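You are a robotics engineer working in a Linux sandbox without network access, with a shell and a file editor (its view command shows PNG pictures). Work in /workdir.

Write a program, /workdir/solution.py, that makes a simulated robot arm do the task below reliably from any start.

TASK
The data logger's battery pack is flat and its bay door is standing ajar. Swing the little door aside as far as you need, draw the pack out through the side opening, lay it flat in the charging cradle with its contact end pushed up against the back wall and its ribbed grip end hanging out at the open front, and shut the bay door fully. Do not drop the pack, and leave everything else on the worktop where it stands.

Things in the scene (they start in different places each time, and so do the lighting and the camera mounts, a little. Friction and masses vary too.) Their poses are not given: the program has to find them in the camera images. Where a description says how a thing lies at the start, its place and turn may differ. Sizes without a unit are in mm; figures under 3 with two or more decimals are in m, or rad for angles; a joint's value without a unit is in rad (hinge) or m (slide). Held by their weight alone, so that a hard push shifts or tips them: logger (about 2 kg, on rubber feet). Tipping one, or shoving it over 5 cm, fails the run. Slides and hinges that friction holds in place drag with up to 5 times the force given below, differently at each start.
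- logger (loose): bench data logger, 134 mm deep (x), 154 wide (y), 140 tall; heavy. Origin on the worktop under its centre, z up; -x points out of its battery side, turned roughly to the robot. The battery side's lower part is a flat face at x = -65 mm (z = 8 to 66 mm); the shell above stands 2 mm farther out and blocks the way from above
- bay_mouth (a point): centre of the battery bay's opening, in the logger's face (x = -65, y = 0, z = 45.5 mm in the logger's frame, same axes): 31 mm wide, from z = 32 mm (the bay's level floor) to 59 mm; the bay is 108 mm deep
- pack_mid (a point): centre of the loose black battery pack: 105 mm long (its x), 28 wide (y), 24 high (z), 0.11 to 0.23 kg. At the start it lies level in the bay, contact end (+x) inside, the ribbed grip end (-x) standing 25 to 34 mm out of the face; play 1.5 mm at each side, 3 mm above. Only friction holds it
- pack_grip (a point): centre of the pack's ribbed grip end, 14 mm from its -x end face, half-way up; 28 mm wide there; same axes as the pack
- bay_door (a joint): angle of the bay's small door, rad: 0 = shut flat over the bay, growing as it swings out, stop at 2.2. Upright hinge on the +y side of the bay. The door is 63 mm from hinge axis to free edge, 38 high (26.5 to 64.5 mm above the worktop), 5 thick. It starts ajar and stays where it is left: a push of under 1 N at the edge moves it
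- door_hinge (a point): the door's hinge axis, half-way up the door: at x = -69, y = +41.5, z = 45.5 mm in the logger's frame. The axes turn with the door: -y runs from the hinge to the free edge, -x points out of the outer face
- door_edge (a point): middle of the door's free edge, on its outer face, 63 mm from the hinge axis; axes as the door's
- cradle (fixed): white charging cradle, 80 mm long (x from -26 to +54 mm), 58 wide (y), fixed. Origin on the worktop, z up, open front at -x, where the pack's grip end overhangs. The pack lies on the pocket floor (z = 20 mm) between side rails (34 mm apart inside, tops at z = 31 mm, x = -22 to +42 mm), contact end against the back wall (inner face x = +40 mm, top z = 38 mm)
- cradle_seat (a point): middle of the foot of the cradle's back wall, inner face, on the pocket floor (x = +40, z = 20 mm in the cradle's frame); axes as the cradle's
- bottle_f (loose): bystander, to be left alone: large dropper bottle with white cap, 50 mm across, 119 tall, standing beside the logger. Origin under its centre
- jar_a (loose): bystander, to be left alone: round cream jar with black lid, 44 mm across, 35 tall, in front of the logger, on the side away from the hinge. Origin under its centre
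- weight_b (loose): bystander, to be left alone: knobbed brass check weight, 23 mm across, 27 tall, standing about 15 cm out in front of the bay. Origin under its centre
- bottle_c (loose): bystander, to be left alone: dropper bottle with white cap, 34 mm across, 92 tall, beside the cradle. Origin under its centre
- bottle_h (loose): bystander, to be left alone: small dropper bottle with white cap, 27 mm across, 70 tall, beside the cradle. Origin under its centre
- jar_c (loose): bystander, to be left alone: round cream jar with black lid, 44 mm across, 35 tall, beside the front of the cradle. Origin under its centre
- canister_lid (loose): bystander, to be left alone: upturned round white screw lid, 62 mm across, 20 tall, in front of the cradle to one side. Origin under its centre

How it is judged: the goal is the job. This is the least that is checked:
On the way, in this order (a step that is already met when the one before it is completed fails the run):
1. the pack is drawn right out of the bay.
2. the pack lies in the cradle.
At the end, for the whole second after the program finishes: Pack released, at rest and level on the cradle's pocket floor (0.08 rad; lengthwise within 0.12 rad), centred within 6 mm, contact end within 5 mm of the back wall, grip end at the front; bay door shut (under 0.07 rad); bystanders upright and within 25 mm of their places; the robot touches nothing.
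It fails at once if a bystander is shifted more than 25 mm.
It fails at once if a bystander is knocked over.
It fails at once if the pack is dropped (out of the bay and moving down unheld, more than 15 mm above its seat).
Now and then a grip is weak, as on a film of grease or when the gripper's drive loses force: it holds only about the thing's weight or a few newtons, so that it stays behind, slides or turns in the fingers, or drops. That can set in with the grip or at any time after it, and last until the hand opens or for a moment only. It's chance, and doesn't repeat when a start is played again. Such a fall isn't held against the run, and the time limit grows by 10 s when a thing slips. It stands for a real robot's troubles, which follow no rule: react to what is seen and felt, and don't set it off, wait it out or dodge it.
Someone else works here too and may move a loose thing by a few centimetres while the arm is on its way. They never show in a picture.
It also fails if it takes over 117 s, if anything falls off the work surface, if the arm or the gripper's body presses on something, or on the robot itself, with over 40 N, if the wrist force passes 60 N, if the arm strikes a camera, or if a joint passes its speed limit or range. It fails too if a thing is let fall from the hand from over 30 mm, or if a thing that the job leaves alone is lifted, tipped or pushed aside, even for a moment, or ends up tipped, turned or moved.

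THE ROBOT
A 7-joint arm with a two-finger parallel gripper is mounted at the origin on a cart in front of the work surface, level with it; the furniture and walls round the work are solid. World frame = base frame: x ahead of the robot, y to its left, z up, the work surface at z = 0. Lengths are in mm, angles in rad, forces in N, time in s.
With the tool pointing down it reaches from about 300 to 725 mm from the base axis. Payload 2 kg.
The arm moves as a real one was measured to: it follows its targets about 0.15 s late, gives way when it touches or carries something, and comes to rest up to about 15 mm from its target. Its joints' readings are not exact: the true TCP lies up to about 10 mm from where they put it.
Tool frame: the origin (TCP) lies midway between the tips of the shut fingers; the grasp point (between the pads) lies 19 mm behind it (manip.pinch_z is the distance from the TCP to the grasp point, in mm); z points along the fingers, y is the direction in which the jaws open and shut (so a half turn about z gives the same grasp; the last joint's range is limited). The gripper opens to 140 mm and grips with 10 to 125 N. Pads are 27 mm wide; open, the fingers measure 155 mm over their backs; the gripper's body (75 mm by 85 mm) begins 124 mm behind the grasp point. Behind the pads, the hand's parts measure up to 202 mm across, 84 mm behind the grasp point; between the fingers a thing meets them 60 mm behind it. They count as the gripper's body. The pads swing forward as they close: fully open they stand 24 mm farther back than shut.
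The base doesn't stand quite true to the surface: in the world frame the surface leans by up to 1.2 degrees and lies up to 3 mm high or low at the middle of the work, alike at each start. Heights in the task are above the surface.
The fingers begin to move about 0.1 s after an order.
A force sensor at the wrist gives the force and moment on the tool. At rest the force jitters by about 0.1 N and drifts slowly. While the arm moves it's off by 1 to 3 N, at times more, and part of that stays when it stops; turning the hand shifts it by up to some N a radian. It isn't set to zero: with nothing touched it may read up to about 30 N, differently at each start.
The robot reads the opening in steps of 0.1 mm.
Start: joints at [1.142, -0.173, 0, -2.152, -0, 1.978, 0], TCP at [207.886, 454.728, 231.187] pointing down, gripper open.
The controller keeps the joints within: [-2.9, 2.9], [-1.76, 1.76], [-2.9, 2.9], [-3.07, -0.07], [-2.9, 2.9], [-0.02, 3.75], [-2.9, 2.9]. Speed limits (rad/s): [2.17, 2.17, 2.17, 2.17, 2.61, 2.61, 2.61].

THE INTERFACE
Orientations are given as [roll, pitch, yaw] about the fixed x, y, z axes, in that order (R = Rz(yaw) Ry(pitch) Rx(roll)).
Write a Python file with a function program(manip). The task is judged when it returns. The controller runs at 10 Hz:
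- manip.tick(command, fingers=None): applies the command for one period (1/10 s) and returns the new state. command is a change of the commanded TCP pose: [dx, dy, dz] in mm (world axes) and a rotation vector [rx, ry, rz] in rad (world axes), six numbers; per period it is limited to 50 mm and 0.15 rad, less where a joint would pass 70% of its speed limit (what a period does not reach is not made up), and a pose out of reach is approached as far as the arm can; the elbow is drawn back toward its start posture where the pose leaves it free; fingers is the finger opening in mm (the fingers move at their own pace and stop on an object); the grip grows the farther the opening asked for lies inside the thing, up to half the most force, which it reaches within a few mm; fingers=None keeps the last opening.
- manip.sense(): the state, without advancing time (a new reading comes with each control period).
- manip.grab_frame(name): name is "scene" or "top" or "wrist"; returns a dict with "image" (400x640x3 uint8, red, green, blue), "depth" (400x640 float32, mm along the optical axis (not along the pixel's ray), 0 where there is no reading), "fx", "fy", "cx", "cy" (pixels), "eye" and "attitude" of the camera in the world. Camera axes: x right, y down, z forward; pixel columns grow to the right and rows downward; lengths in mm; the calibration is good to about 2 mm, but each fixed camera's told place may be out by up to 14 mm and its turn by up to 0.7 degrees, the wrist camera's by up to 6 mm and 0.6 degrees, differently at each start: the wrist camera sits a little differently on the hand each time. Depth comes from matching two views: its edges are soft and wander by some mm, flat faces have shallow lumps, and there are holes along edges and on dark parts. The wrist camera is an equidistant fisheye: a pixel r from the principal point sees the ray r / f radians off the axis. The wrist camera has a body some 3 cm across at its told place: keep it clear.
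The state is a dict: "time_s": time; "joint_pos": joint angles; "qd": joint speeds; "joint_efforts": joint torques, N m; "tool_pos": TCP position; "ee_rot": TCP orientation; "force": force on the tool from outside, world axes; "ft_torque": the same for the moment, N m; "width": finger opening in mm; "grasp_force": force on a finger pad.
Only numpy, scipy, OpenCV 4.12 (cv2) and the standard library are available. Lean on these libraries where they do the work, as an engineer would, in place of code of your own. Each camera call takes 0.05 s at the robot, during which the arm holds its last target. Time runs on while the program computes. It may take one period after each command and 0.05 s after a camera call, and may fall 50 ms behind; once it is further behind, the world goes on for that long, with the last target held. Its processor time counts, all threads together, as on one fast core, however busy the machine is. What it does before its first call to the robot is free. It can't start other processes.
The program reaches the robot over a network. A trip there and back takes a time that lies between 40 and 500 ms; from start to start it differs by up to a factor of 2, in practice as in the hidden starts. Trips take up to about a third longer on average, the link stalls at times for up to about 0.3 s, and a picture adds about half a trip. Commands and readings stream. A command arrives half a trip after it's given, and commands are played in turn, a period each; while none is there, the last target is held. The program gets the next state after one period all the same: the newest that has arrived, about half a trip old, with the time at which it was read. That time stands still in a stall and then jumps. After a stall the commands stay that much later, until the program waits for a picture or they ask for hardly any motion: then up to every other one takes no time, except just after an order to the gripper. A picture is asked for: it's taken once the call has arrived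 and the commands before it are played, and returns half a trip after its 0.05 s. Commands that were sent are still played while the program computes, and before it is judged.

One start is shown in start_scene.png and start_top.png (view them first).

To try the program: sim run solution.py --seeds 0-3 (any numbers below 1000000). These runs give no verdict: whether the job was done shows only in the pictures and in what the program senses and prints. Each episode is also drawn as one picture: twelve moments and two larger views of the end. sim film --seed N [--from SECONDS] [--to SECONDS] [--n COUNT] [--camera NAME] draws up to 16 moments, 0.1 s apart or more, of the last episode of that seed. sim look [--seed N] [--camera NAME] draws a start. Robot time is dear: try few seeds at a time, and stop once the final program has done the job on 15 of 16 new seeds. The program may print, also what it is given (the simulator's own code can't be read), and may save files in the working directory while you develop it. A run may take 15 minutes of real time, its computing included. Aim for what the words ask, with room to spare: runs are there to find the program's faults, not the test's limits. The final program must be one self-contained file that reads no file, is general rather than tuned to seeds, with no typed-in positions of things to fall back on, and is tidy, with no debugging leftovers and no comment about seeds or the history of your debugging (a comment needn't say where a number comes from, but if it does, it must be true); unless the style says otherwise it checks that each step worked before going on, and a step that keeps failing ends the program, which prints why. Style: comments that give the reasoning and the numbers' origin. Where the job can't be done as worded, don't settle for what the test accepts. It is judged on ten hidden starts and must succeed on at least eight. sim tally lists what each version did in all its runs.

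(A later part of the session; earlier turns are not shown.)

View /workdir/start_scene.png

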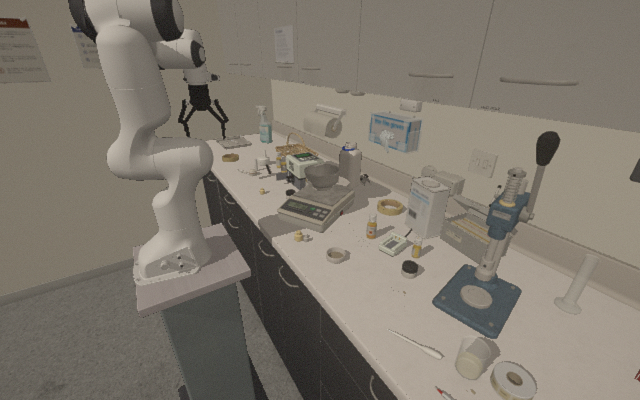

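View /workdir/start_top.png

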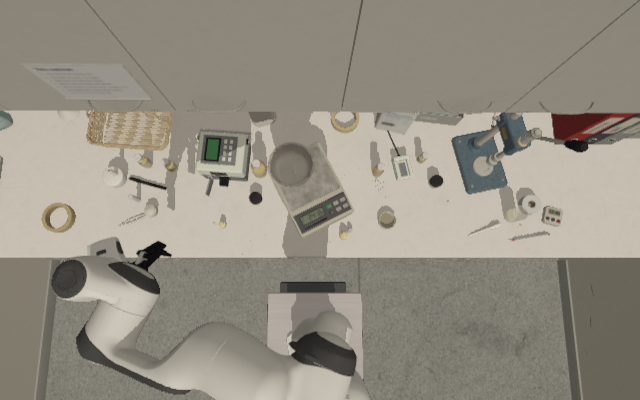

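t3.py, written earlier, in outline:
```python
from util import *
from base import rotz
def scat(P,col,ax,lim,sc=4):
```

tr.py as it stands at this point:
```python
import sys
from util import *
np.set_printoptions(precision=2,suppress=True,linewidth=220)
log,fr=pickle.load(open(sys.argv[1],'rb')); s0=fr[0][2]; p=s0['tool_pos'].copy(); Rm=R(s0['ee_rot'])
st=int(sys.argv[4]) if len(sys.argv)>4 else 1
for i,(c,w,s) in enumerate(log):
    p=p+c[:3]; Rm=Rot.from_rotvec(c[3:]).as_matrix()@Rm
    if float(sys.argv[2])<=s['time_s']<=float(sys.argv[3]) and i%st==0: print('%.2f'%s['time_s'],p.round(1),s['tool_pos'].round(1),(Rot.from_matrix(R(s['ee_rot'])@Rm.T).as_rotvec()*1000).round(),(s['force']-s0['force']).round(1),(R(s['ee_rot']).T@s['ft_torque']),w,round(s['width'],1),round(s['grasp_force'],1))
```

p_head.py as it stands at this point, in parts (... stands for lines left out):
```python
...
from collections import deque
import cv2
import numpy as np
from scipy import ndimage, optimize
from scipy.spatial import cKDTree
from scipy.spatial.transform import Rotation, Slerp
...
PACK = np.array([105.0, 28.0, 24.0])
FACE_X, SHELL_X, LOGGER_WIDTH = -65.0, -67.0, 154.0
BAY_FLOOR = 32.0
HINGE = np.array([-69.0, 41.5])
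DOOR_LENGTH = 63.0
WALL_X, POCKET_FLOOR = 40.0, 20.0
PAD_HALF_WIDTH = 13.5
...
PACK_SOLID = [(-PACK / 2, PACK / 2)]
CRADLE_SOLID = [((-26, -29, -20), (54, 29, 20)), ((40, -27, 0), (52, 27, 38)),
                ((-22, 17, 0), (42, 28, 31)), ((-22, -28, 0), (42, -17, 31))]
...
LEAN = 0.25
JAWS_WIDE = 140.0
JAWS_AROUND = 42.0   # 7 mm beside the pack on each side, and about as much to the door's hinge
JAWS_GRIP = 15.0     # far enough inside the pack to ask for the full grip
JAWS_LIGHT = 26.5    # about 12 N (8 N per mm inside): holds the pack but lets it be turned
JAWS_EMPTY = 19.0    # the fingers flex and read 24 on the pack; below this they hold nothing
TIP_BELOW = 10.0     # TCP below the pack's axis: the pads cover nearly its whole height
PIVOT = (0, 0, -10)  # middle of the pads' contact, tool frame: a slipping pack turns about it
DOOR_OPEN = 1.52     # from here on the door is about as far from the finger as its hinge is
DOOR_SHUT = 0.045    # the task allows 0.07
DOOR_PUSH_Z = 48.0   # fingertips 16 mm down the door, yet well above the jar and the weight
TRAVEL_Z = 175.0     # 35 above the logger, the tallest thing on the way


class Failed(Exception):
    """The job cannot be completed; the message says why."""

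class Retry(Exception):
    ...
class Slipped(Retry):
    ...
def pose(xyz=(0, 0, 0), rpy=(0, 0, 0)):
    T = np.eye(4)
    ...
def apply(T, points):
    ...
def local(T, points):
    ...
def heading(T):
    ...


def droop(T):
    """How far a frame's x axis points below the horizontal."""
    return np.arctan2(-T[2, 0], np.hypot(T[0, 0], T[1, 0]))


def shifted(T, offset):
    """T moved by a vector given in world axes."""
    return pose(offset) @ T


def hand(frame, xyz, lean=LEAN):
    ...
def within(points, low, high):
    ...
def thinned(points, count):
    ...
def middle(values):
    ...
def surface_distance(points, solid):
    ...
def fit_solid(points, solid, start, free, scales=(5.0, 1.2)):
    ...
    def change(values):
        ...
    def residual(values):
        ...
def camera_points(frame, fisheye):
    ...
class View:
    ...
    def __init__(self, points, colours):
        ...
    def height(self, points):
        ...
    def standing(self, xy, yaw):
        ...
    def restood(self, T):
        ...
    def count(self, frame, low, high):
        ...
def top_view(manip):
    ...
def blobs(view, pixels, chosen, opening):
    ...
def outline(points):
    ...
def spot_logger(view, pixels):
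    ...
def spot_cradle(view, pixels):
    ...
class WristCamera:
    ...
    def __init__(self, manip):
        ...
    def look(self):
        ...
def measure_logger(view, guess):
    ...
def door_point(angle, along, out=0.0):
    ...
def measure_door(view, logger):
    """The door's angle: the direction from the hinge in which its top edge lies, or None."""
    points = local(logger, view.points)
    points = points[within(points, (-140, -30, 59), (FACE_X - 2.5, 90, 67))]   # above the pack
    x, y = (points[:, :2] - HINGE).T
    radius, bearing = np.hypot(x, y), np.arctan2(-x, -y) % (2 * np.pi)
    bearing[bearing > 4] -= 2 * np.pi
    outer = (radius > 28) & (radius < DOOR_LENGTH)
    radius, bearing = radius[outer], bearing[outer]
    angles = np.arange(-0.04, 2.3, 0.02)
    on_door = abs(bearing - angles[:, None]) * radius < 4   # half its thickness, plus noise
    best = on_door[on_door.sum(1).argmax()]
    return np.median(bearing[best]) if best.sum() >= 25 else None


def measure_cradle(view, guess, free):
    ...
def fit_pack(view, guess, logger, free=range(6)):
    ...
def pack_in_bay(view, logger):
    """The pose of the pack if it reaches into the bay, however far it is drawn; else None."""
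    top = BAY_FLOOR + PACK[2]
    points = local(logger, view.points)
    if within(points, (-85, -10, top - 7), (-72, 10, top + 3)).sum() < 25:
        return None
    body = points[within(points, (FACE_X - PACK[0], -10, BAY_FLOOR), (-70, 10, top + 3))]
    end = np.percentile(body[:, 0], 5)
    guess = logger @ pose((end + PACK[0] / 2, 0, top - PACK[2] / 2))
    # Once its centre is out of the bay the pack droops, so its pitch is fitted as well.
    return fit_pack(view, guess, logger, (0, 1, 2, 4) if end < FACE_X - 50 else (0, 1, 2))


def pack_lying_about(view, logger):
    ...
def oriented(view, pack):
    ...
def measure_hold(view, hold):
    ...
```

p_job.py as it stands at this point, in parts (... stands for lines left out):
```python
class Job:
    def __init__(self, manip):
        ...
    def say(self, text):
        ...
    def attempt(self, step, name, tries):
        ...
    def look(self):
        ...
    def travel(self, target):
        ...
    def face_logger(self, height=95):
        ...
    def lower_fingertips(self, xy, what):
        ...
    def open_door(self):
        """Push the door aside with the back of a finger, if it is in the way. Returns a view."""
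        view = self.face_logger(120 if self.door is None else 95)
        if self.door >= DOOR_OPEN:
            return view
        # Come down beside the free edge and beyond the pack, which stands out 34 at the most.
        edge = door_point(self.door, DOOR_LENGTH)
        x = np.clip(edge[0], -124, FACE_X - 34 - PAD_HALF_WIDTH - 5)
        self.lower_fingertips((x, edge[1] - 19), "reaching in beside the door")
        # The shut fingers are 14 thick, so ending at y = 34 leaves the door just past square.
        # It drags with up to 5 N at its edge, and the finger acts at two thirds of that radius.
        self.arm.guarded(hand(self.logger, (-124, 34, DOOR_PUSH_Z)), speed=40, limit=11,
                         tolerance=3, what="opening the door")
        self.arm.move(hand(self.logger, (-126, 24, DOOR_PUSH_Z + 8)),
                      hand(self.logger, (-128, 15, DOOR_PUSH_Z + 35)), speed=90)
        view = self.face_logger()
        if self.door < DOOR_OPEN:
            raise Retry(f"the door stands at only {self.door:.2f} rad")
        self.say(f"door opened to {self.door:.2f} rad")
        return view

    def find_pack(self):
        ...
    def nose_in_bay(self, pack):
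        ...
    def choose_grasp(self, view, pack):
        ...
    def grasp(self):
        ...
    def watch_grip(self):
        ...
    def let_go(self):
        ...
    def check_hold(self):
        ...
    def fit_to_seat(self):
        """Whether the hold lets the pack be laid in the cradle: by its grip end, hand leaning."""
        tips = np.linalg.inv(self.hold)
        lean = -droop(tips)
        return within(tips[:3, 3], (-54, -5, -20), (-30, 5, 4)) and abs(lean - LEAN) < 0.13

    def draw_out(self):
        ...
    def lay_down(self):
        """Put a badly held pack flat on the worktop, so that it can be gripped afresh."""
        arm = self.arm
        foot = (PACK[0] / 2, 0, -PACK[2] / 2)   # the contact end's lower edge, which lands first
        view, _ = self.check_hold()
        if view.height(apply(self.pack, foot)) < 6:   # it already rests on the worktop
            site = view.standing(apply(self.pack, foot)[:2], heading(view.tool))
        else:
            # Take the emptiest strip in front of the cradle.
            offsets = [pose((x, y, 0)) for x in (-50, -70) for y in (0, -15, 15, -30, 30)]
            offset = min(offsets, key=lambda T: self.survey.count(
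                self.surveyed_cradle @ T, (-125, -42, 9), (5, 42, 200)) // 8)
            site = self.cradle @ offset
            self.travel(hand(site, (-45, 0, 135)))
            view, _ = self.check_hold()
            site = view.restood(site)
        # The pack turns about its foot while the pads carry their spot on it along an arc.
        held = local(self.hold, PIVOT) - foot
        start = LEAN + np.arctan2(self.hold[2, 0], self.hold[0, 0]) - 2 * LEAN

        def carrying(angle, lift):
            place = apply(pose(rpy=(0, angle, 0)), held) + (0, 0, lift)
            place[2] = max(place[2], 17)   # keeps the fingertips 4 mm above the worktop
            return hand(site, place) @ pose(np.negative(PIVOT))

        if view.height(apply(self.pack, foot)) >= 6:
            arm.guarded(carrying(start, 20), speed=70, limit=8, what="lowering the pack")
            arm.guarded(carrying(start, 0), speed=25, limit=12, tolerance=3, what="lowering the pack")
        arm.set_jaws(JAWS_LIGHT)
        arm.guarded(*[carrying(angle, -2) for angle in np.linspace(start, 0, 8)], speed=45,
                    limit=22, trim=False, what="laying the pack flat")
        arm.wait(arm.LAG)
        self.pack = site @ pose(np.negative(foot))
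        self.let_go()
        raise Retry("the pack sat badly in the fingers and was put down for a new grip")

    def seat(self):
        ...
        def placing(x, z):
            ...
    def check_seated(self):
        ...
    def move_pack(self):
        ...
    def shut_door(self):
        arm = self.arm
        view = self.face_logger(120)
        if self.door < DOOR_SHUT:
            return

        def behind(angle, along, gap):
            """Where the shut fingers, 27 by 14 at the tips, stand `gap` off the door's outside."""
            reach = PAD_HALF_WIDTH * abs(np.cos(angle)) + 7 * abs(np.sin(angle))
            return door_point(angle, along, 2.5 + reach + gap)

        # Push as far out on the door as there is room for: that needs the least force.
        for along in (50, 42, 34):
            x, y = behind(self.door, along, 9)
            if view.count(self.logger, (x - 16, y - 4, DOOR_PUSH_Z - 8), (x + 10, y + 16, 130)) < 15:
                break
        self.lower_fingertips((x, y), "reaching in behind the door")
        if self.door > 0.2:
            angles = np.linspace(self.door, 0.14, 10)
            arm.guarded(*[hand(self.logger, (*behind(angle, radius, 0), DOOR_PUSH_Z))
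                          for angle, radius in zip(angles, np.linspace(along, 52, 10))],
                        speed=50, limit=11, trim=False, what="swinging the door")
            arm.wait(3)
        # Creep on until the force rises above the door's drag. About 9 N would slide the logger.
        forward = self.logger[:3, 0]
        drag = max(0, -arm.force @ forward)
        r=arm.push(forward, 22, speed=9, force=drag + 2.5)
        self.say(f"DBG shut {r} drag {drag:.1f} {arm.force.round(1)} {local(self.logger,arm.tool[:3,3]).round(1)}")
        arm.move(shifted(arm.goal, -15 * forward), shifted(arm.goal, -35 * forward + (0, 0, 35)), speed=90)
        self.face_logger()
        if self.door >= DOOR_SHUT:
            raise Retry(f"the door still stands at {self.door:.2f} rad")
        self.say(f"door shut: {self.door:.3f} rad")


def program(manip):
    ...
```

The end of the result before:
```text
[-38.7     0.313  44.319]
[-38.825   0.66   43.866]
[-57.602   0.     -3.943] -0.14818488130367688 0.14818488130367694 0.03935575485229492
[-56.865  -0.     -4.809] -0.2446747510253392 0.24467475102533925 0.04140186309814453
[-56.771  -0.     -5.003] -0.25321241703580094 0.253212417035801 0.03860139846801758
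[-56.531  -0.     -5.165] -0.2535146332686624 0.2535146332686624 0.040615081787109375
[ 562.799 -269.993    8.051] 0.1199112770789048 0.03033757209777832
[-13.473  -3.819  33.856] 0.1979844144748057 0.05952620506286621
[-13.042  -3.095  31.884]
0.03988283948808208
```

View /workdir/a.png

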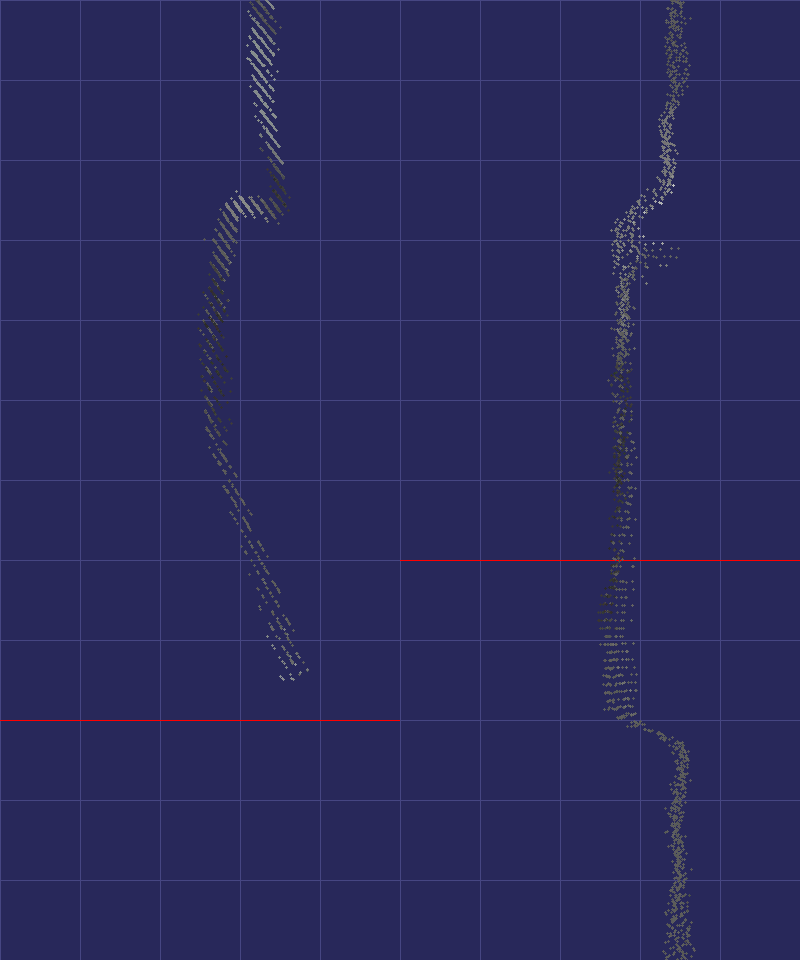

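```bash
cd /workdir; python3 - <<'E'
s=open('p_head.py').read()
s=s.replace('''    points = local(logger, view.points)
    points = points[within(points, (-140, -30, 59), (FACE_X - 2.5, 90, 67))]   # above the pack
    x, y = (points[:, :2] - HINGE).T
''','''    points = local(logger, view.points)
    top = points[within(points, (-140, -30, 59), (FACE_X - 2.5, 100, 67))]   # above the pack
    x, y = (top[:, :2] - HINGE).T
''')
s=s.replace('''    return np.median(bearing[best]) if best.sum() >= 25 else None
''','''    if best.sum() < 25:
        return None
    angle = np.median(bearing[best])
    if angle < 0.15:
        # Nearly shut, the top edge blurs into the logger's face; the outer face is sharper.
        face = points[within(points, (-85, -2, 40), (FACE_X, 18, 56))]
        if len(face) > 25:
            angle = np.median((HINGE[0] - 2.5 - face[:, 0]) / (HINGE[1] - face[:, 1]))
    return angle
''')
s=s.replace('''def shifted(T''','''def lean_of(hold):
    """The lean at which the hand keeps a pack level, given the pack's pose in the tool frame."""
    return np.arctan2(hold[2, 0], hold[0, 0])


def shifted(T''')
open('p_head.py','w').write(s)
s=open('p_job.py').read()
s=s.replace("start = LEAN + np.arctan2(self.hold[2, 0], self.hold[0, 0]) - 2 * LEAN","start = lean_of(self.hold) - LEAN")
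s=s.replace('''        tips = np.linalg.inv(self.hold)
        lean = -droop(tips)
        return within(tips[:3, 3], (-54, -5, -20), (-30, 5, 4)) and abs(lean - LEAN) < 0.13''','''        tips = local(self.hold, (0, 0, 0))
        return within(tips, (-56, -5, -20), (-30, 5, 4)) and abs(lean_of(self.hold) - LEAN) < 0.13''')
open('p_job.py','w').write(s)
E
cat > mk.sh <<'E'
cat p_head.py p_arm.py p_job.py harness.py > dev.py
E
sh mk.sh; sim run dev.py --seeds 0-1
```

```text
seed 0: ran (58.07 s, 0.87 s of it while the program computed)
  peaks (forces smoothed over 0.04 s; joint_speed as a share of its limit): {'wrist_N': 6.7, 'joint_speed': 0.41}
  printed:
      3.6 s  DBG logger [548.8 386.7   3. ] -0.241 door 1.0719654762350332
     10.8 s  DBG logger [548.6 386.9   3. ] -0.240 door 1.5564878739958283
     10.8 s  door opened to 1.56 rad
     13.0 s  DBG pack [-0.1 -0.3 -0.5] inlogger [-38.5   0.8  43.7]
     15.6 s  DBG at grasp [-1.437e+00  1.000e-02  4.800e-01 -1.000e-03  2.000e-03  1.000e-03]
     18.2 s  DBG hold [43.3 -0.   0.3] turn -0.014 slide [-44.5   0.   -0.1] w 25.2 f 62
     20.8 s  DBG hold [43.1 -0.   0.7] turn 0.014 slide [-44.4   0.   -0.3] w 25.2 f 62
     26.7 s  DBG hold [43.4 -0.   0.8] turn -0.006 slide [-44.7   0.   -0. ] w 25.2 f 62
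     26.7 s  DBG cradle [-1.  -5.5  9. ] 0.155
     28.7 s  DBG hold [43.2 -0.   0.6] turn -0.000 slide [-44.5   0.   -0.1] w 25.2 f 62
     28.7 s  DBG cradle [0.2 1.3 0.6] 0.155
     32.7 s  DBG above [-19.7   0.1  48.8]
     34.2 s  DBG down [-19.9   0.2  32.7] [0.1 0.  0.1]
     36.1 s  DBG pushed True [-13.1   1.4  32.8] [-4.2 -0.6  2.1]
     36.4 s  DBG hold [43.5 -0.   0.5] turn 0.001 slide [-44.7   0.   -0.3] w 25.2 f 62
     39.6 s  pack seated: 0.4 mm from the back wall, -0.2 off centre, 0.0 above the floor, tilted 0.005 and turned -0.011 rad
     44.6 s  DBG logger [550.2 385.3   3.1] -0.240 door 1.5509140569971445
     52.5 s  DBG shut True drag 0.6 [-3.9  0.9  0.1] [-88.5  -6.8  49.8]
     54.5 s  DBG logger [548.8 387.3   3. ] -0.242 door 0.04840198253308587
     54.5 s  shutting the door: the door still stands at 0.05 rad
     56.1 s  DBG logger [549.  386.2   3.2] -0.241 door 0.040443164850142696
     56.1 s  done
    d/r_14561071.pkl
seed 1: ran (52.42 s, 0.82 s of it while the program computed)
  peaks (forces smoothed over 0.04 s; joint_speed as a share of its limit): {'wrist_N': 7.06, 'joint_speed': 0.43}
  printed:
      5.3 s  DBG logger [ 528.1 -231.6    9.9] 0.263 door 1.6809323871171027
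      8.6 s  DBG pack [-0.1  1.1  0.1] inlogger [-45.9  -0.6  44.1]
     11.4 s  DBG at grasp [ 8.500e-02  1.384e+00  2.490e-01  1.000e-03 -0.000e+00  1.000e-03]
     13.9 s  DBG hold [39.6  0.  -0.9] turn -0.025 slide [-40.6   0.    0. ] w 25.2 f 62
     16.4 s  DBG hold [39.4  0.  -0.4] turn 0.020 slide [-40.5   0.   -0.2] w 25.2 f 62
     22.2 s  DBG hold [39.2  0.  -0.3] turn -0.002 slide [-40.4   0.   -0. ] w 25.2 f 62
     22.2 s  DBG cradle [  9.4 -18.7  24.5] -0.019
     24.2 s  DBG hold [39.4  0.  -0.3] turn -0.000 slide [-40.5   0.   -0.1] w 25.2 f 62
     24.2 s  DBG cradle [-0.9  1.3 -0.1] -0.019
     28.4 s  DBG above [-20.   -0.6  48.8]
     29.9 s  DBG down [-19.9   0.1  32.3] [-0.1  0.   0.1]
     31.7 s  DBG pushed True [-14.4  -1.   32.1] [-3.9  0.4  1.6]
     32.0 s  DBG hold [39.5  0.  -0.4] turn -0.003 slide [-40.6   0.   -0.1] w 25.2 f 62
     35.2 s  pack seated: 1.0 mm from the back wall, -0.7 off centre, -0.2 above the floor, tilted 0.008 and turned 0.001 rad
     40.0 s  DBG logger [ 528.2 -233.5    9.9] 0.261 door 1.6964248812478233
     48.4 s  DBG shut True drag 0.9 [-4.1 -0.4  1. ] [-85.1  -4.   47. ]
     50.4 s  DBG logger [ 527.9 -233.1   10.1] 0.264 door 0.03602762201693415
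     50.4 s  door shut: 0.036 rad
     50.4 s  done
    d/r_14561069.pkl
seed 0 drawn, picture: /workdir/pics/film_18_0.png
seed 1 drawn, picture: /workdir/pics/film_18_1.png
2 run
```

```bash
cd /workdir; cat > t7.py <<'E'
from t3 import *
import sys
exec(open('p_head.py').read())
np.set_printoptions(precision=1,suppress=True,linewidth=200)
class M:
    i=0
    def sense(s): return fr[s.i][2]
    def grab_frame(s,n): return fr[s.i][1]
ims=[]
for fn in sys.argv[1:]:
    log,fr=pickle.load(open(fn,'rb'))
    m=M(); cam=WristCamera(m); m.i=1; top,px=top_view(m); L=spot_logger(top,px); m.i=len(fr)-1; v=cam.look(); L=measure_logger(v,L); P=local(L,v.points)
    print(np.array([np.median(P[within(P,(-85,y,42),(-58,y+6,56)),0]) for y in range(-44,62,6)]))
    ims.append(cv2.resize((255*(fr[-1][1]['image'][170:270,270:400,::-1]/255)**.5).astype(np.uint8),None,fx=7,fy=7,interpolation=cv2.INTER_CUBIC))
print(np.arange(-44,62,6)+3.)
cv2.imwrite('a.png',np.hstack(ims[:2]))
E
python3 t7.py d/r_14561071.pkl d/r_14561069.pkl d/r_14058029.pkl d/r_14058041.pkl; python3 tr.py d/r_14561071.pkl 50 53.2
```

View /workdir/a.png

View /workdir/pics/film_18_1.png

```text
[-64.4 -64.4 -63.8 -66.2 -73.4 -73.2 -72.5 -72.8 -72.9 -72.7 -73.2 -73.7 -72.9 -72.  -71.7 -67.9 -66.7 -65.1]
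[-65.4 -64.4 -64.9 -66.  -72.6 -73.1 -73.1 -72.9 -72.8 -72.5 -72.6 -71.4 -71.5 -71.1 -71.6 -66.8 -65.9 -64.3]
[-65.4 -65.2 -64.9 -65.4 -72.9 -73.8 -73.8 -73.  -72.7 -72.5 -72.2 -72.5 -72.1 -72.2 -70.9 -66.5 -66.5 -65.6]
[-65.  -65.8 -66.3 -66.1 -72.3 -72.1 -72.6 -73.1 -72.9 -73.2 -72.2 -72.5 -72.7 -71.4 -70.6 -66.5 -66.5 -66.7]
[-41. -35. -29. -23. -17. -11.  -5.   1.   7.  13.  19.  25.  31.  37.  43.  49.  55.  61.]
50.00 [446.8 416.   52.9] [443.9 434.5  49.6] [-24.  -8. -12.] [ 4.7 -3.5  1.2] [ 0.7  -0.66  0.03] 0.0 -0.0 0.6
50.09 [449.8 412.1  53.1] [444.6 429.9  49.7] [-24.  -7. -13.] [ 4.8 -3.2  1. ] [ 0.67 -0.69  0.03] 0.0 -0.0 0.6
50.20 [453.  408.5  53.2] [446.  424.6  49.8] [-24.  -5. -13.] [ 3.9 -3.4  1.4] [ 0.63 -0.74  0.04] 0.0 -0.0 0.5
50.29 [454.7 406.3  53.7] [447.6 420.4  49.9] [-18.  -0. -14.] [ 4.4 -3.7  1.2] [ 0.6  -0.74  0.04] 0.0 -0.0 0.5
50.39 [455.9 405.2  53.8] [449.7 415.8  50. ] [-18.   1. -14.] [ 4.1 -3.9  1.1] [ 0.56 -0.78  0.04] 0.0 -0.0 0.5
50.48 [455.9 405.3  53.8] [451.8 412.1  50.1] [-18.   1. -14.] [ 3.6 -3.8  0.9] [ 0.54 -0.8   0.03] 0.0 -0.0 0.5
50.59 [455.9 405.3  53.8] [454.5 408.2  50.3] [-19.   1. -14.] [ 4.  -4.1  1.3] [ 0.49 -0.78  0.04] 0.0 -0.0 0.5
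50.69 [455.9 405.4  53.8] [456.1 405.6  50.4] [-21.   0. -15.] [ 4.1 -4.   1.2] [ 0.46 -0.79  0.04] 0.0 -0.0 0.4
50.73 [457.2 406.1  53.1] [456.5 405.   50.5] [-20.   0. -14.] [ 3.9 -4.1  1.4] [ 0.46 -0.81  0.04] 0.0 -0.0 0.4
50.89 [459.9 407.5  51.9] [456.8 404.5  50.5] [-16.  -1. -13.] [ 3.7 -4.1  1.2] [ 0.45 -0.79  0.04] 0.0 -0.0 0.4
50.99 [463.1 408.7  50. ] [456.8 404.5  50.5] [-15.  -3. -11.] [ 3.9 -4.   1.3] [ 0.45 -0.82  0.04] 0.0 -0.0 0.4
51.10 [464.2 408.3  49.8] [456.9 404.5  50.5] [-17.  -5. -11.] [ 3.7 -4.1  1.1] [ 0.45 -0.83  0.04] 0.0 -0.0 0.4
51.20 [465.1 407.9  49.8] [457.  404.4  50.5] [-17.  -5. -11.] [ 3.8 -4.   1.2] [ 0.49 -0.84  0.04] 0.0 -0.0 0.4
51.28 [465.9 407.7  49.9] [457.3 404.1  50.6] [-17.  -5. -11.] [ 3.7 -3.8  1.2] [ 0.5  -0.85  0.04] 0.0 -0.0 0.4
51.38 [466.8 407.5  49.9] [458.  403.6  50.7] [-17.  -5. -11.] [ 3.9 -4.   0.8] [ 0.45 -0.89  0.04] 0.0 -0.0 0.4
51.48 [467.5 407.8  50. ] [459.2 402.6  51. ] [-15.  -2. -12.] [ 3.8 -3.8  0.6] [ 0.44 -0.89  0.04] 0.0 -0.0 0.4
51.58 [468.  407.7  50.2] [460.1 401.9  51.2] [-13.   1. -13.] [ 4.  -4.1  0.9] [ 0.42 -0.88  0.04] 0.0 -0.0 0.4
51.68 [468.9 407.5  50.2] [460.8 401.5  51.4] [-12.   2. -13.] [ 3.7 -4.1  0.8] [ 0.42 -0.9   0.04] 0.0 -0.0 0.5
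51.78 [469.8 407.2  50.3] [461.2 401.2  51.5] [-12.   2. -13.] [ 3.7 -4.2  0.7] [ 0.41 -0.92  0.04] 0.0 -0.0 0.5
51.88 [470.7 407.   50.2] [461.6 401.   51.6] [-13.   2. -12.] [ 3.3 -4.2  0.5] [ 0.4  -1.08  0.04] 0.0 -0.0 0.7
51.99 [471.8 406.6  50.2] [461.7 401.1  51.5] [-14.   0. -12.] [ 2.7 -4.7  1.2] [ 0.19 -1.15  0.04] 0.0 -0.0 0.8
52.10 [472.9 406.   50. ] [461.7 401.1  51.5] [-15.  -1. -12.] [ 2.3 -4.5  1. ] [ 0.19 -1.32  0.05] 0.0 -0.0 1.1
52.19 [473.7 405.6  50. ] [461.8 401.1  51.5] [-15.  -2. -11.] [ 1.5 -4.6  1.3] [ 0.15 -1.47  0.05] 0.0 0.0 1.4
52.29 [474.5 405.3  50.1] [461.9 401.   51.5] [-14.  -1. -11.] [ 0.9 -4.5  1.4] [ 0.14 -1.65  0.05] 0.0 0.0 1.7
52.38 [475.4 405.4  50.1] [462.  401.   51.5] [-13.   2. -12.] [ 0.4 -4.3  1.6] [ 0.16 -1.83  0.05] 0.0 0.0 2.0
52.49 [458.8 394.6  57.3] [462.  401.   51.5] [25. 12.  6.] [-0.1 -4.1  2. ] [ 0.15 -2.03  0.06] 0.0 0.0 2.3
52.58 [458.5 396.3  57.3] [462.1 401.   51.5] [20. 20.  4.] [-0.6 -4.1  2.2] [ 0.12 -2.14  0.06] 0.0 0.0 2.5
52.67 [453.6 398.6  57.3] [462.1 401.   51.5] [17. 22.  3.] [-0.9 -4.2  2.2] [ 0.06 -2.26  0.06] 0.0 0.0 2.8
52.79 [445.  398.   59.7] [462.1 401.   51.5] [27. 16.  5.] [-0.9 -4.4  2.5] [-0.01 -2.31  0.07] 0.0 0.0 2.9
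52.89 [438.8 399.9  64.1] [460.8 401.4  51.4] [21. 11. 10.] [ 4.7 -5.7  1.5] [ 0.1  -0.49  0.04] 0.0 0.0 0.0
52.99 [433.7 401.2  70.3] [459.1 403.1  51.5] [11. -2. 22.] [ 4.5 -5.1  1.6] [ 0.17 -0.51  0.04] 0.0 0.0 0.0
53.08 [429.9 402.1  77.1] [456.3 404.9  51.3] [10. -4. 23.] [ 4.6 -5.1  1.5] [ 0.17 -0.51  0.05] 0.0 0.0 0.0
53.19 [424.7 404.   83.7] [450.4 406.5  51.7] [ 6. -5. 22.] [ 4.7 -5.2  1.1] [ 0.16 -0.55  0.04] 0.0 0.0 0.0
```

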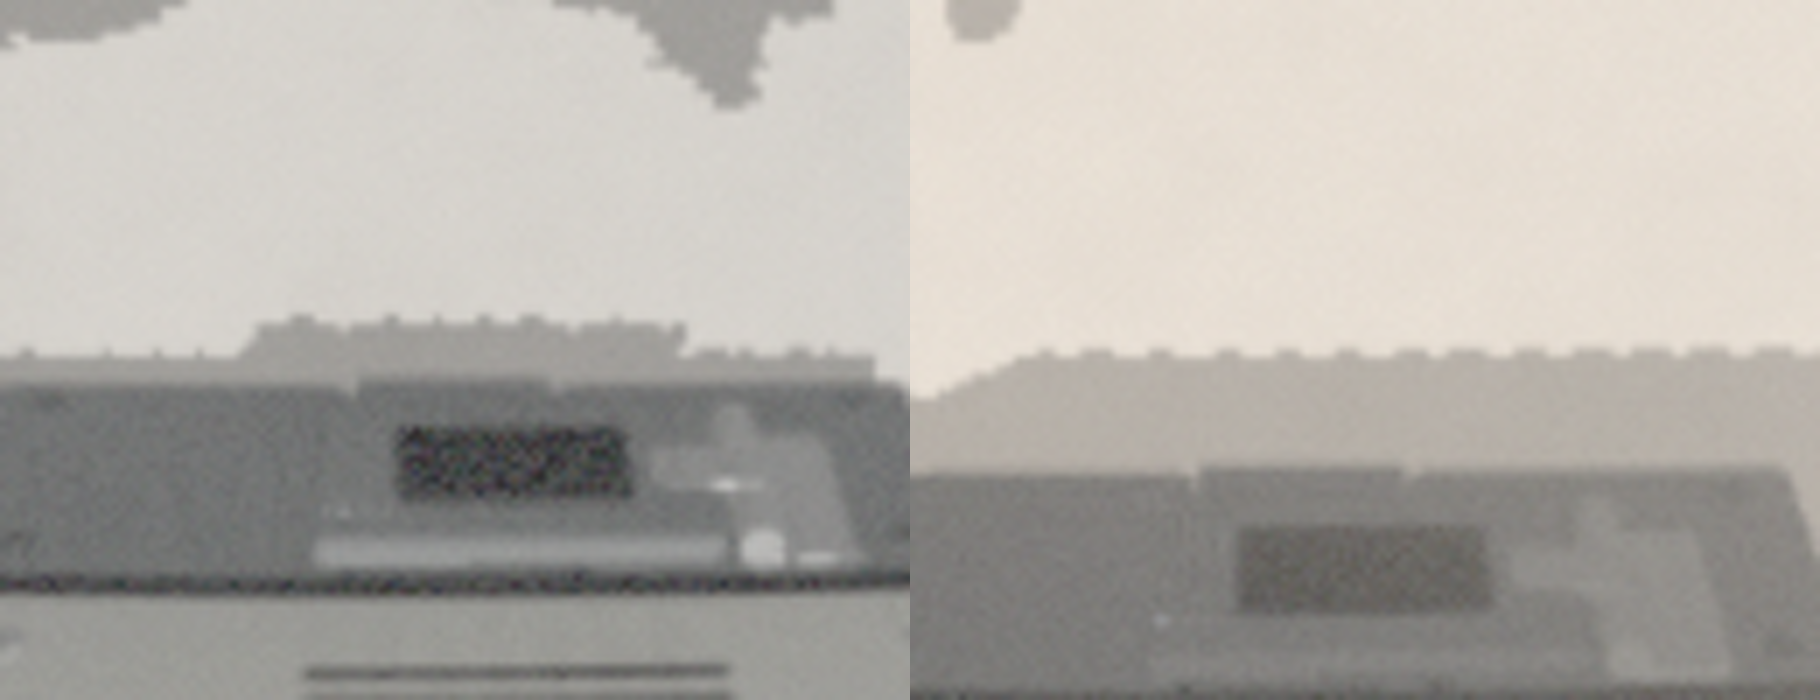

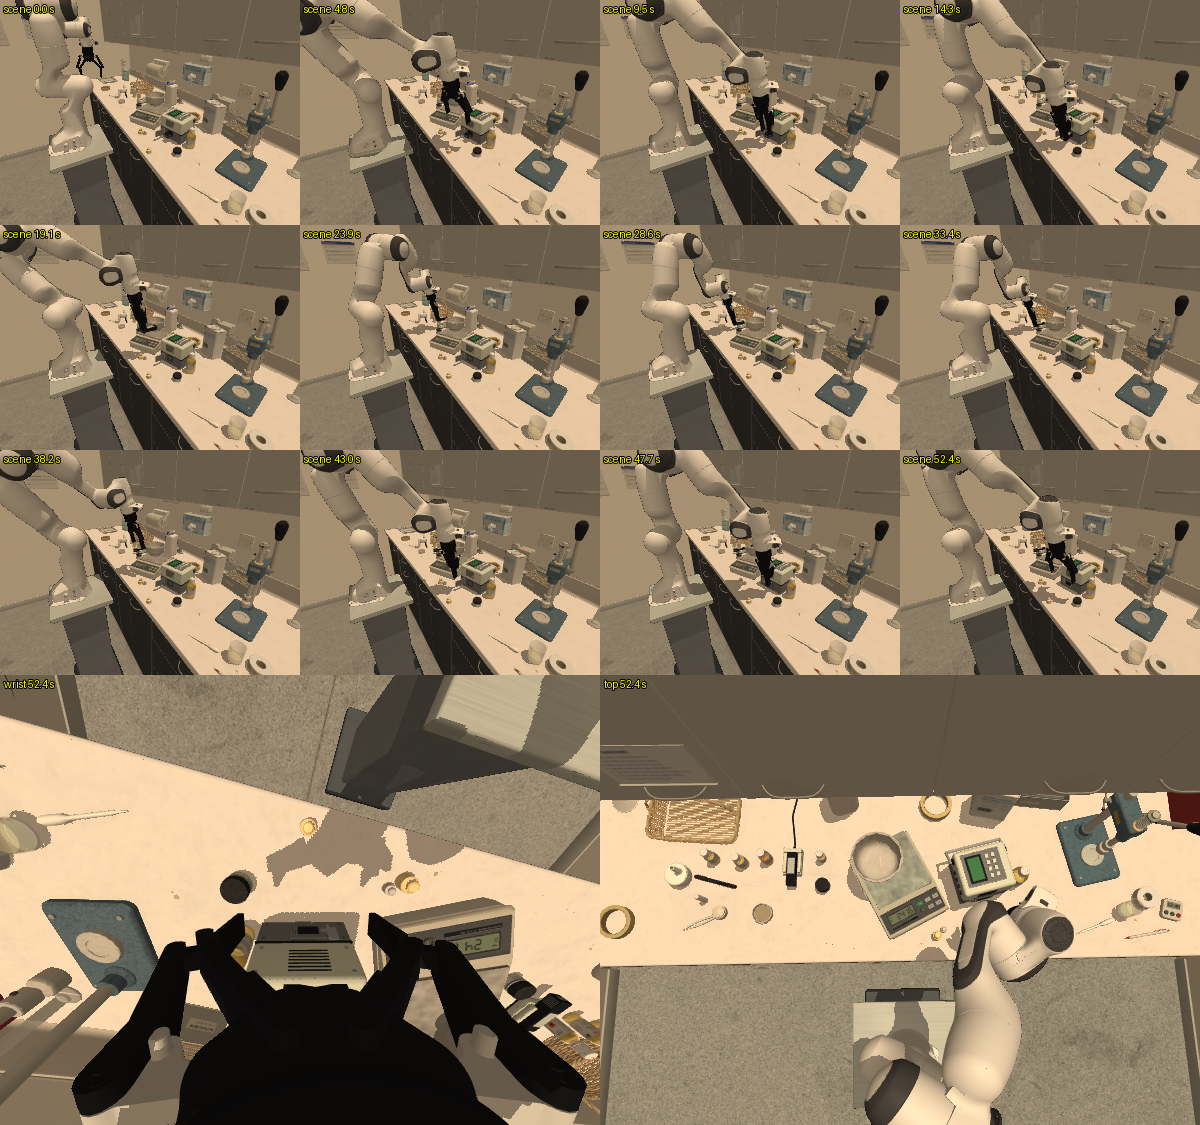

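```bash
cd /workdir; python3 - <<'E'
s=open('p_head.py').read()
s=s.replace("face = points[within(points, (-85, -2, 40), (FACE_X, 18, 56))]","face = points[within(points, (-85, -17, 42), (FACE_X, 8, 56))]")
s=s.replace("(HINGE[0] - 2.5 - face[:, 0])","(HINGE[0] - DOOR_OUTSIDE - face[:, 0])")
s=s.replace("DOOR_SHUT = 0.045    # the task allows 0.07\n","DOOR_SHUT = 0.035    # half of what the task allows\nDOOR_OUTSIDE = 3.8   # hinge axis to outer face, measured on the door pressed against its stop\n")
open('p_head.py','w').write(s)
s=open('p_job.py').read()
s=s.replace("2.5 + reach + gap","DOOR_OUTSIDE + reach + gap").replace("behind(self.door, along, 9)","behind(self.door, along, 8)").replace("(-124, 34, DOOR_PUSH_Z)","(-124, 37, DOOR_PUSH_Z)").replace("y = 34","y = 37")
open('p_job.py','w').write(s)
E
sh mk.sh; sim run dev.py --seeds 2-7
```

```text
seed 2: ran (48.18 s, 0.68 s of it while the program computed)
  peaks (forces smoothed over 0.04 s; joint_speed as a share of its limit): {'wrist_N': 5.64, 'joint_speed': 0.36}
  printed:
      3.5 s  DBG logger [595.6 346.4   2.8] -0.204 door 1.6187699588565692
      6.1 s  DBG pack [-1.7  0.5 -0.3] inlogger [-41.6   0.6  44.2]
      8.6 s  DBG at grasp [-1.245e+00  1.470e-01 -2.520e-01 -2.000e-03  1.000e-03  4.000e-03]
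     11.1 s  DBG hold [42.4 -0.   0.7] turn -0.017 slide [-43.7   0.    0.6] w 25.2 f 62
     13.5 s  DBG hold [42.3 -0.   1.3] turn 0.019 slide [-43.8   0.    0.3] w 25.2 f 62
     18.8 s  DBG hold [42.2 -0.   1.2] turn 0.002 slide [-43.7   0.    0.3] w 25.2 f 62
     18.8 s  DBG cradle [-3.1 -5.6  2.5] -0.235
     20.8 s  DBG hold [42.1 -0.   1.3] turn -0.000 slide [-43.6   0.    0.3] w 25.2 f 62
     20.8 s  DBG cradle [0.4 1.2 0.5] -0.235
     24.6 s  DBG above [-19.4  -0.5  48.2]
     26.1 s  DBG down [-19.7  -0.1  32.5] [ 0.1  0.  -0.1]
     27.9 s  DBG pushed True [-12.9   1.4  32.4] [-3.9  0.8  2.2]
     28.2 s  DBG hold [42.2 -0.   1.3] turn -0.003 slide [-43.7   0.    0.4] w 25.2 f 62
     31.0 s  pack seated: 0.8 mm from the back wall, 1.6 off centre, 0.3 above the floor, tilted 0.008 and turned 0.013 rad
     36.1 s  DBG logger [596.7 345.9   2.7] -0.203 door 1.6110053834664841
     44.4 s  DBG shut True drag 0.5 [-3.3  2.3  0.3] [-88.1  -6.1  49.8]
     46.4 s  DBG logger [595.3 347.    2.8] -0.205 door -0.0003794064943600299
     46.4 s  door shut: -0.000 rad
     46.4 s  done
    d/r_14629313.pkl
seed 3: ran (49.37 s, 0.7 s of it while the program computed)
  peaks (forces smoothed over 0.04 s; joint_speed as a share of its limit): {'wrist_N': 6.33, 'joint_speed': 0.36}
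  printed:
      5.0 s  DBG logger [ 572.7 -250.5   10.5] 0.063 door 1.522616839593475
      7.6 s  DBG pack [ 0.7  1.6 -0.1] inlogger [-44.9   1.8  44.1]
     10.3 s  DBG at grasp [-2.450e-01  1.219e+00  2.790e-01  1.000e-03  1.000e-03  0.000e+00]
     12.8 s  DBG hold [38.5  0.  -1.3] turn -0.023 slide [-39.5   0.   -0.2] w 25.3 f 62
     15.2 s  DBG hold [38.1  0.  -0.9] turn 0.017 slide [-39.2   0.   -0.3] w 25.3 f 62
     20.4 s  DBG hold [37.9  0.  -0.8] turn 0.001 slide [-39.    0.   -0.2] w 25.3 f 62
     20.4 s  DBG cradle [ 6.1 11.6  2.8] -0.174
     22.3 s  DBG hold [38.1  0.  -0.7] turn 0.002 slide [-39.2   0.   -0.3] w 25.3 f 62
     22.3 s  DBG cradle [-1.7  0.3  0.5] -0.174
     25.8 s  DBG above [-19.8  -0.6  48.3]
     27.3 s  DBG down [-19.8  -0.1  32.1] [-0.  -0.1  0.1]
     29.0 s  DBG pushed True [-14.7   0.3  32.1] [-4.1  0.2  1.3]
     29.3 s  DBG hold [38.   0.  -0.9] turn -0.005 slide [-39.1   0.   -0.2] w 25.3 f 62
     32.4 s  pack seated: 2.2 mm from the back wall, -1.4 off centre, -0.2 above the floor, tilted 0.005 and turned 0.033 rad
     37.3 s  DBG logger [ 572.7 -251.3   10.3] 0.062 door 1.5469958866896956
     45.5 s  DBG shut True drag 0.8 [-4.3  0.   1.1] [-85.8  -3.7  47.6]
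     47.5 s  DBG logger [ 572.5 -250.6   10.6] 0.066 door -0.009891623821602965
     47.5 s  door shut: -0.010 rad
     47.5 s  done
    d/r_14629247.pkl
seed 4: ran (48.09 s, 0.69 s of it while the program computed)
  peaks (forces smoothed over 0.04 s; joint_speed as a share of its limit): {'wrist_N': 7.08, 'joint_speed': 0.33}
  printed:
      3.6 s  DBG logger [609.1 337.1   4.2] -0.202 door 1.6543890160101986
      6.0 s  DBG pack [-0.5 -1.  -0.4] inlogger [-41.9  -2.6  43.5]
      8.6 s  DBG at grasp [-1.033e+00  5.780e-01 -4.690e-01 -1.000e-03  2.000e-03  4.000e-03]
     11.1 s  DBG hold [40.9 -0.   0.6] turn -0.018 slide [-42.2   0.    0.9] w 25.2 f 62
     13.4 s  DBG hold [40.8 -0.   0.9] turn 0.008 slide [-42.2   0.    0.9] w 25.2 f 62
     18.8 s  DBG hold [40.7 -0.   1. ] turn 0.002 slide [-42.2   0.    0.9] w 25.2 f 62
     18.8 s  DBG cradle [15.5 -2.6 22.4] -0.161
     20.6 s  DBG hold [40.7 -0.   0.9] turn -0.003 slide [-42.1   0.    1. ] w 25.2 f 62
     20.6 s  DBG cradle [0.3 0.1 0.3] -0.161
     23.8 s  DBG above [-19.4   0.7  48.6]
     25.3 s  DBG down [-19.3  -0.3  32.9] [0.1 0.1 0.1]
     27.1 s  DBG pushed True [-13.4   1.2  33. ] [-4.1  0.7  2.1]
     27.4 s  DBG hold [40.6 -0.   0.9] turn -0.001 slide [-42.   0.   1.] w 25.2 f 62
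     30.2 s  pack seated: 0.5 mm from the back wall, 0.1 off centre, -0.1 above the floor, tilted 0.027 and turned 0.013 rad
     35.0 s  DBG logger [609.8 332.6   4.4] -0.203 door 1.7230944223229203
     44.1 s  DBG shut True drag 1.2 [-4.1  2.6  0.4] [-88.1  -5.3  48.9]
     46.1 s  DBG logger [608.7 334.6   4.2] -0.201 door -0.01144553289303531
     46.1 s  door shut: -0.011 rad
     46.1 s  done
    d/r_14629376.pkl
seed 5: ran (51.05 s, 0.67 s of it while the program computed)
  peaks (forces smoothed over 0.04 s; joint_speed as a share of its limit): {'wrist_N': 6.11, 'joint_speed': 0.46}
  printed:
      5.4 s  DBG logger [ 543.4 -338.8   10.3] -0.098 door 1.8634199075920632
      7.9 s  DBG pack [ 0.7 -0.4  0.7] inlogger [-37.    0.9  44.8]
     10.4 s  DBG at grasp [-0.098  0.964  0.183  0.     0.001  0.   ]
     13.1 s  DBG hold [45.5 -0.   0.6] turn -0.012 slide [-46.7   0.   -0.4] w 25.0 f 62
     15.4 s  DBG hold [45.3 -0.   1. ] turn 0.010 slide [-46.6   0.   -0.5] w 25.0 f 62
     21.2 s  DBG hold [45.5 -0.   1. ] turn -0.002 slide [-46.9   0.   -0.4] w 25.0 f 62
     21.2 s  DBG cradle [ 8.6  1.6 20. ] -0.241
     23.0 s  DBG hold [45.5 -0.   0.9] turn -0.002 slide [-46.8   0.   -0.4] w 25.0 f 62
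     23.0 s  DBG cradle [-0.8  0.8  0.2] -0.241
     27.1 s  DBG above [-19.6  -0.4  48.4]
     28.6 s  DBG down [-19.7   0.1  32.3] [-0.2 -0.1  0.4]
     30.1 s  DBG pushed True [-15.6   0.3  32.3] [-4.   0.1  1.2]
     30.4 s  DBG hold [45.6 -0.   0.9] turn -0.003 slide [-46.9   0.   -0.4] w 25.0 f 62
     33.3 s  pack seated: 1.7 mm from the back wall, -0.7 off centre, 0.0 above the floor, tilted 0.003 and turned -0.006 rad
     38.3 s  DBG logger [ 543.3 -340.3   10.5] -0.101 door 1.8687583924740534
     47.2 s  DBG shut True drag 0.3 [-3.7 -0.4  1.7] [-85.5  -5.9  48. ]
     49.2 s  DBG logger [ 543.4 -339.5   11. ] -0.096 door 0.009436273112170197
     49.2 s  door shut: 0.009 rad
     49.2 s  done
    d/r_14629246.pkl
seed 6: ran (48.94 s, 0.79 s of it while the program computed)
  peaks (forces smoothed over 0.04 s; joint_speed as a share of its limit): {'wrist_N': 8.47, 'joint_speed': 0.41}
  printed:
      3.2 s  DBG logger [545.9 387.8   4.6] -0.047 door 1.8671475971451936
      5.7 s  DBG pack [-0.2  2.2 -0.7] inlogger [-45.5   2.2  43.2]
      8.2 s  DBG at grasp [ 3.410e-01 -1.143e+00 -7.200e-02 -1.000e-03 -0.000e+00  2.000e-03]
     10.7 s  DBG hold [39.   0.   0.1] turn -0.017 slide [-40.2   0.    0.9] w 25.2 f 61
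     13.1 s  DBG hold [38.4 -0.   0.6] turn 0.017 slide [-39.8   0.    0.7] w 25.2 f 61
     19.1 s  DBG hold [38.6 -0.   0.6] turn -0.003 slide [-40.1   0.    0.8] w 25.2 f 61
     19.1 s  DBG cradle [2.5 3.7 5.4] -0.064
     21.1 s  DBG hold [38.7 -0.   0.6] turn 0.001 slide [-40.1   0.    0.8] w 25.2 f 61
     21.1 s  DBG cradle [0.2 0.5 0.3] -0.064
     24.9 s  DBG above [-19.9   0.4  48.7]
     26.4 s  DBG down [-20.    0.1  32.2] [ 0.   0.1 -0.1]
     28.3 s  DBG pushed True [-12.8   1.9  32.3] [-3.8  0.3  2.2]
     28.6 s  DBG hold [39.  -0.   0.6] turn -0.002 slide [-40.3   0.    0.8] w 25.2 f 61
     31.5 s  pack seated: 0.5 mm from the back wall, 1.2 off centre, -0.3 above the floor, tilted 0.011 and turned -0.042 rad
     36.6 s  DBG logger [547.  385.7   4.4] -0.046 door 1.876979066632915
     45.1 s  DBG shut True drag 0.9 [-3.9  2.3  0.4] [-87.5  -5.4  49.6]
     47.1 s  DBG logger [545.8 388.4   4.4] -0.046 door -0.004936965387717958
     47.1 s  door shut: -0.005 rad
     47.1 s  done
    d/r_14665351.pkl
seed 7: ran (54.94 s, 0.72 s of it while the program computed)
  peaks (forces smoothed over 0.04 s; joint_speed as a share of its limit): {'wrist_N': 7.5, 'joint_speed': 0.3}
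  printed:
      5.0 s  DBG logger [ 566.5 -256.7   10.8] -0.123 door 1.4225772139202941
     11.7 s  DBG logger [ 566.4 -256.3   11. ] -0.120 door 1.58005489459806
     11.7 s  door opened to 1.58 rad
     14.2 s  DBG pack [ 0.2  0.2 -0.2] inlogger [-42.4   0.4  44.1]
     16.8 s  DBG at grasp [ 8.300e-02  1.065e+00 -8.590e-01  1.000e-03  0.000e+00  1.000e-03]
     19.3 s  DBG hold [40.9  0.   0.7] turn -0.023 slide [-42.3   0.    1.2] w 25.0 f 62
     21.6 s  DBG hold [40.8 -0.   1.2] turn 0.021 slide [-42.3   0.    0.9] w 25.0 f 62
     26.8 s  DBG hold [40.7 -0.   1.3] turn -0.004 slide [-42.3   0.    1.1] w 25.0 f 62
     26.8 s  DBG cradle [ 2.4 -3.   7.3] 0.198
     28.7 s  DBG hold [40.8 -0.   1.3] turn 0.001 slide [-42.3   0.    1. ] w 25.0 f 62
     28.7 s  DBG cradle [-0.8  1.1  0.2] 0.198
     32.1 s  DBG above [-20.   -0.3  48.4]
     33.6 s  DBG down [-19.2   0.5  32.8] [ 0.2 -0.1 -0. ]
     35.2 s  DBG pushed True [-15.4  -1.1  32.8] [-4.1 -0.6  2.2]
     35.5 s  DBG hold [41.1 -0.   1.2] turn -0.002 slide [-42.6   0.    1. ] w 25.0 f 62
     38.4 s  pack seated: 0.3 mm from the back wall, -1.1 off centre, 0.2 above the floor, tilted 0.008 and turned 0.004 rad
     42.8 s  DBG logger [ 566.5 -256.8   10.8] -0.119 door 1.580489269139115
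     51.0 s  DBG shut True drag 1.0 [-4.7  0.4  1.7] [-87.   -5.3  46.7]
     53.0 s  DBG logger [ 566.1 -256.7   10.8] -0.118 door 0.008280539419602433
     53.0 s  door shut: 0.008 rad
     53.0 s  done
    d/r_14666824.pkl
seed 2 drawn, picture: /workdir/pics/film_24_2.png
seed 3 drawn, picture: /workdir/pics/film_24_3.png
seed 4 drawn, picture: /workdir/pics/film_24_4.png
seed 5 drawn, picture: /workdir/pics/film_24_5.png
seed 6 drawn, picture: /workdir/pics/film_24_6.png
seed 7 drawn, picture: /workdir/pics/film_24_7.png
6 run
```

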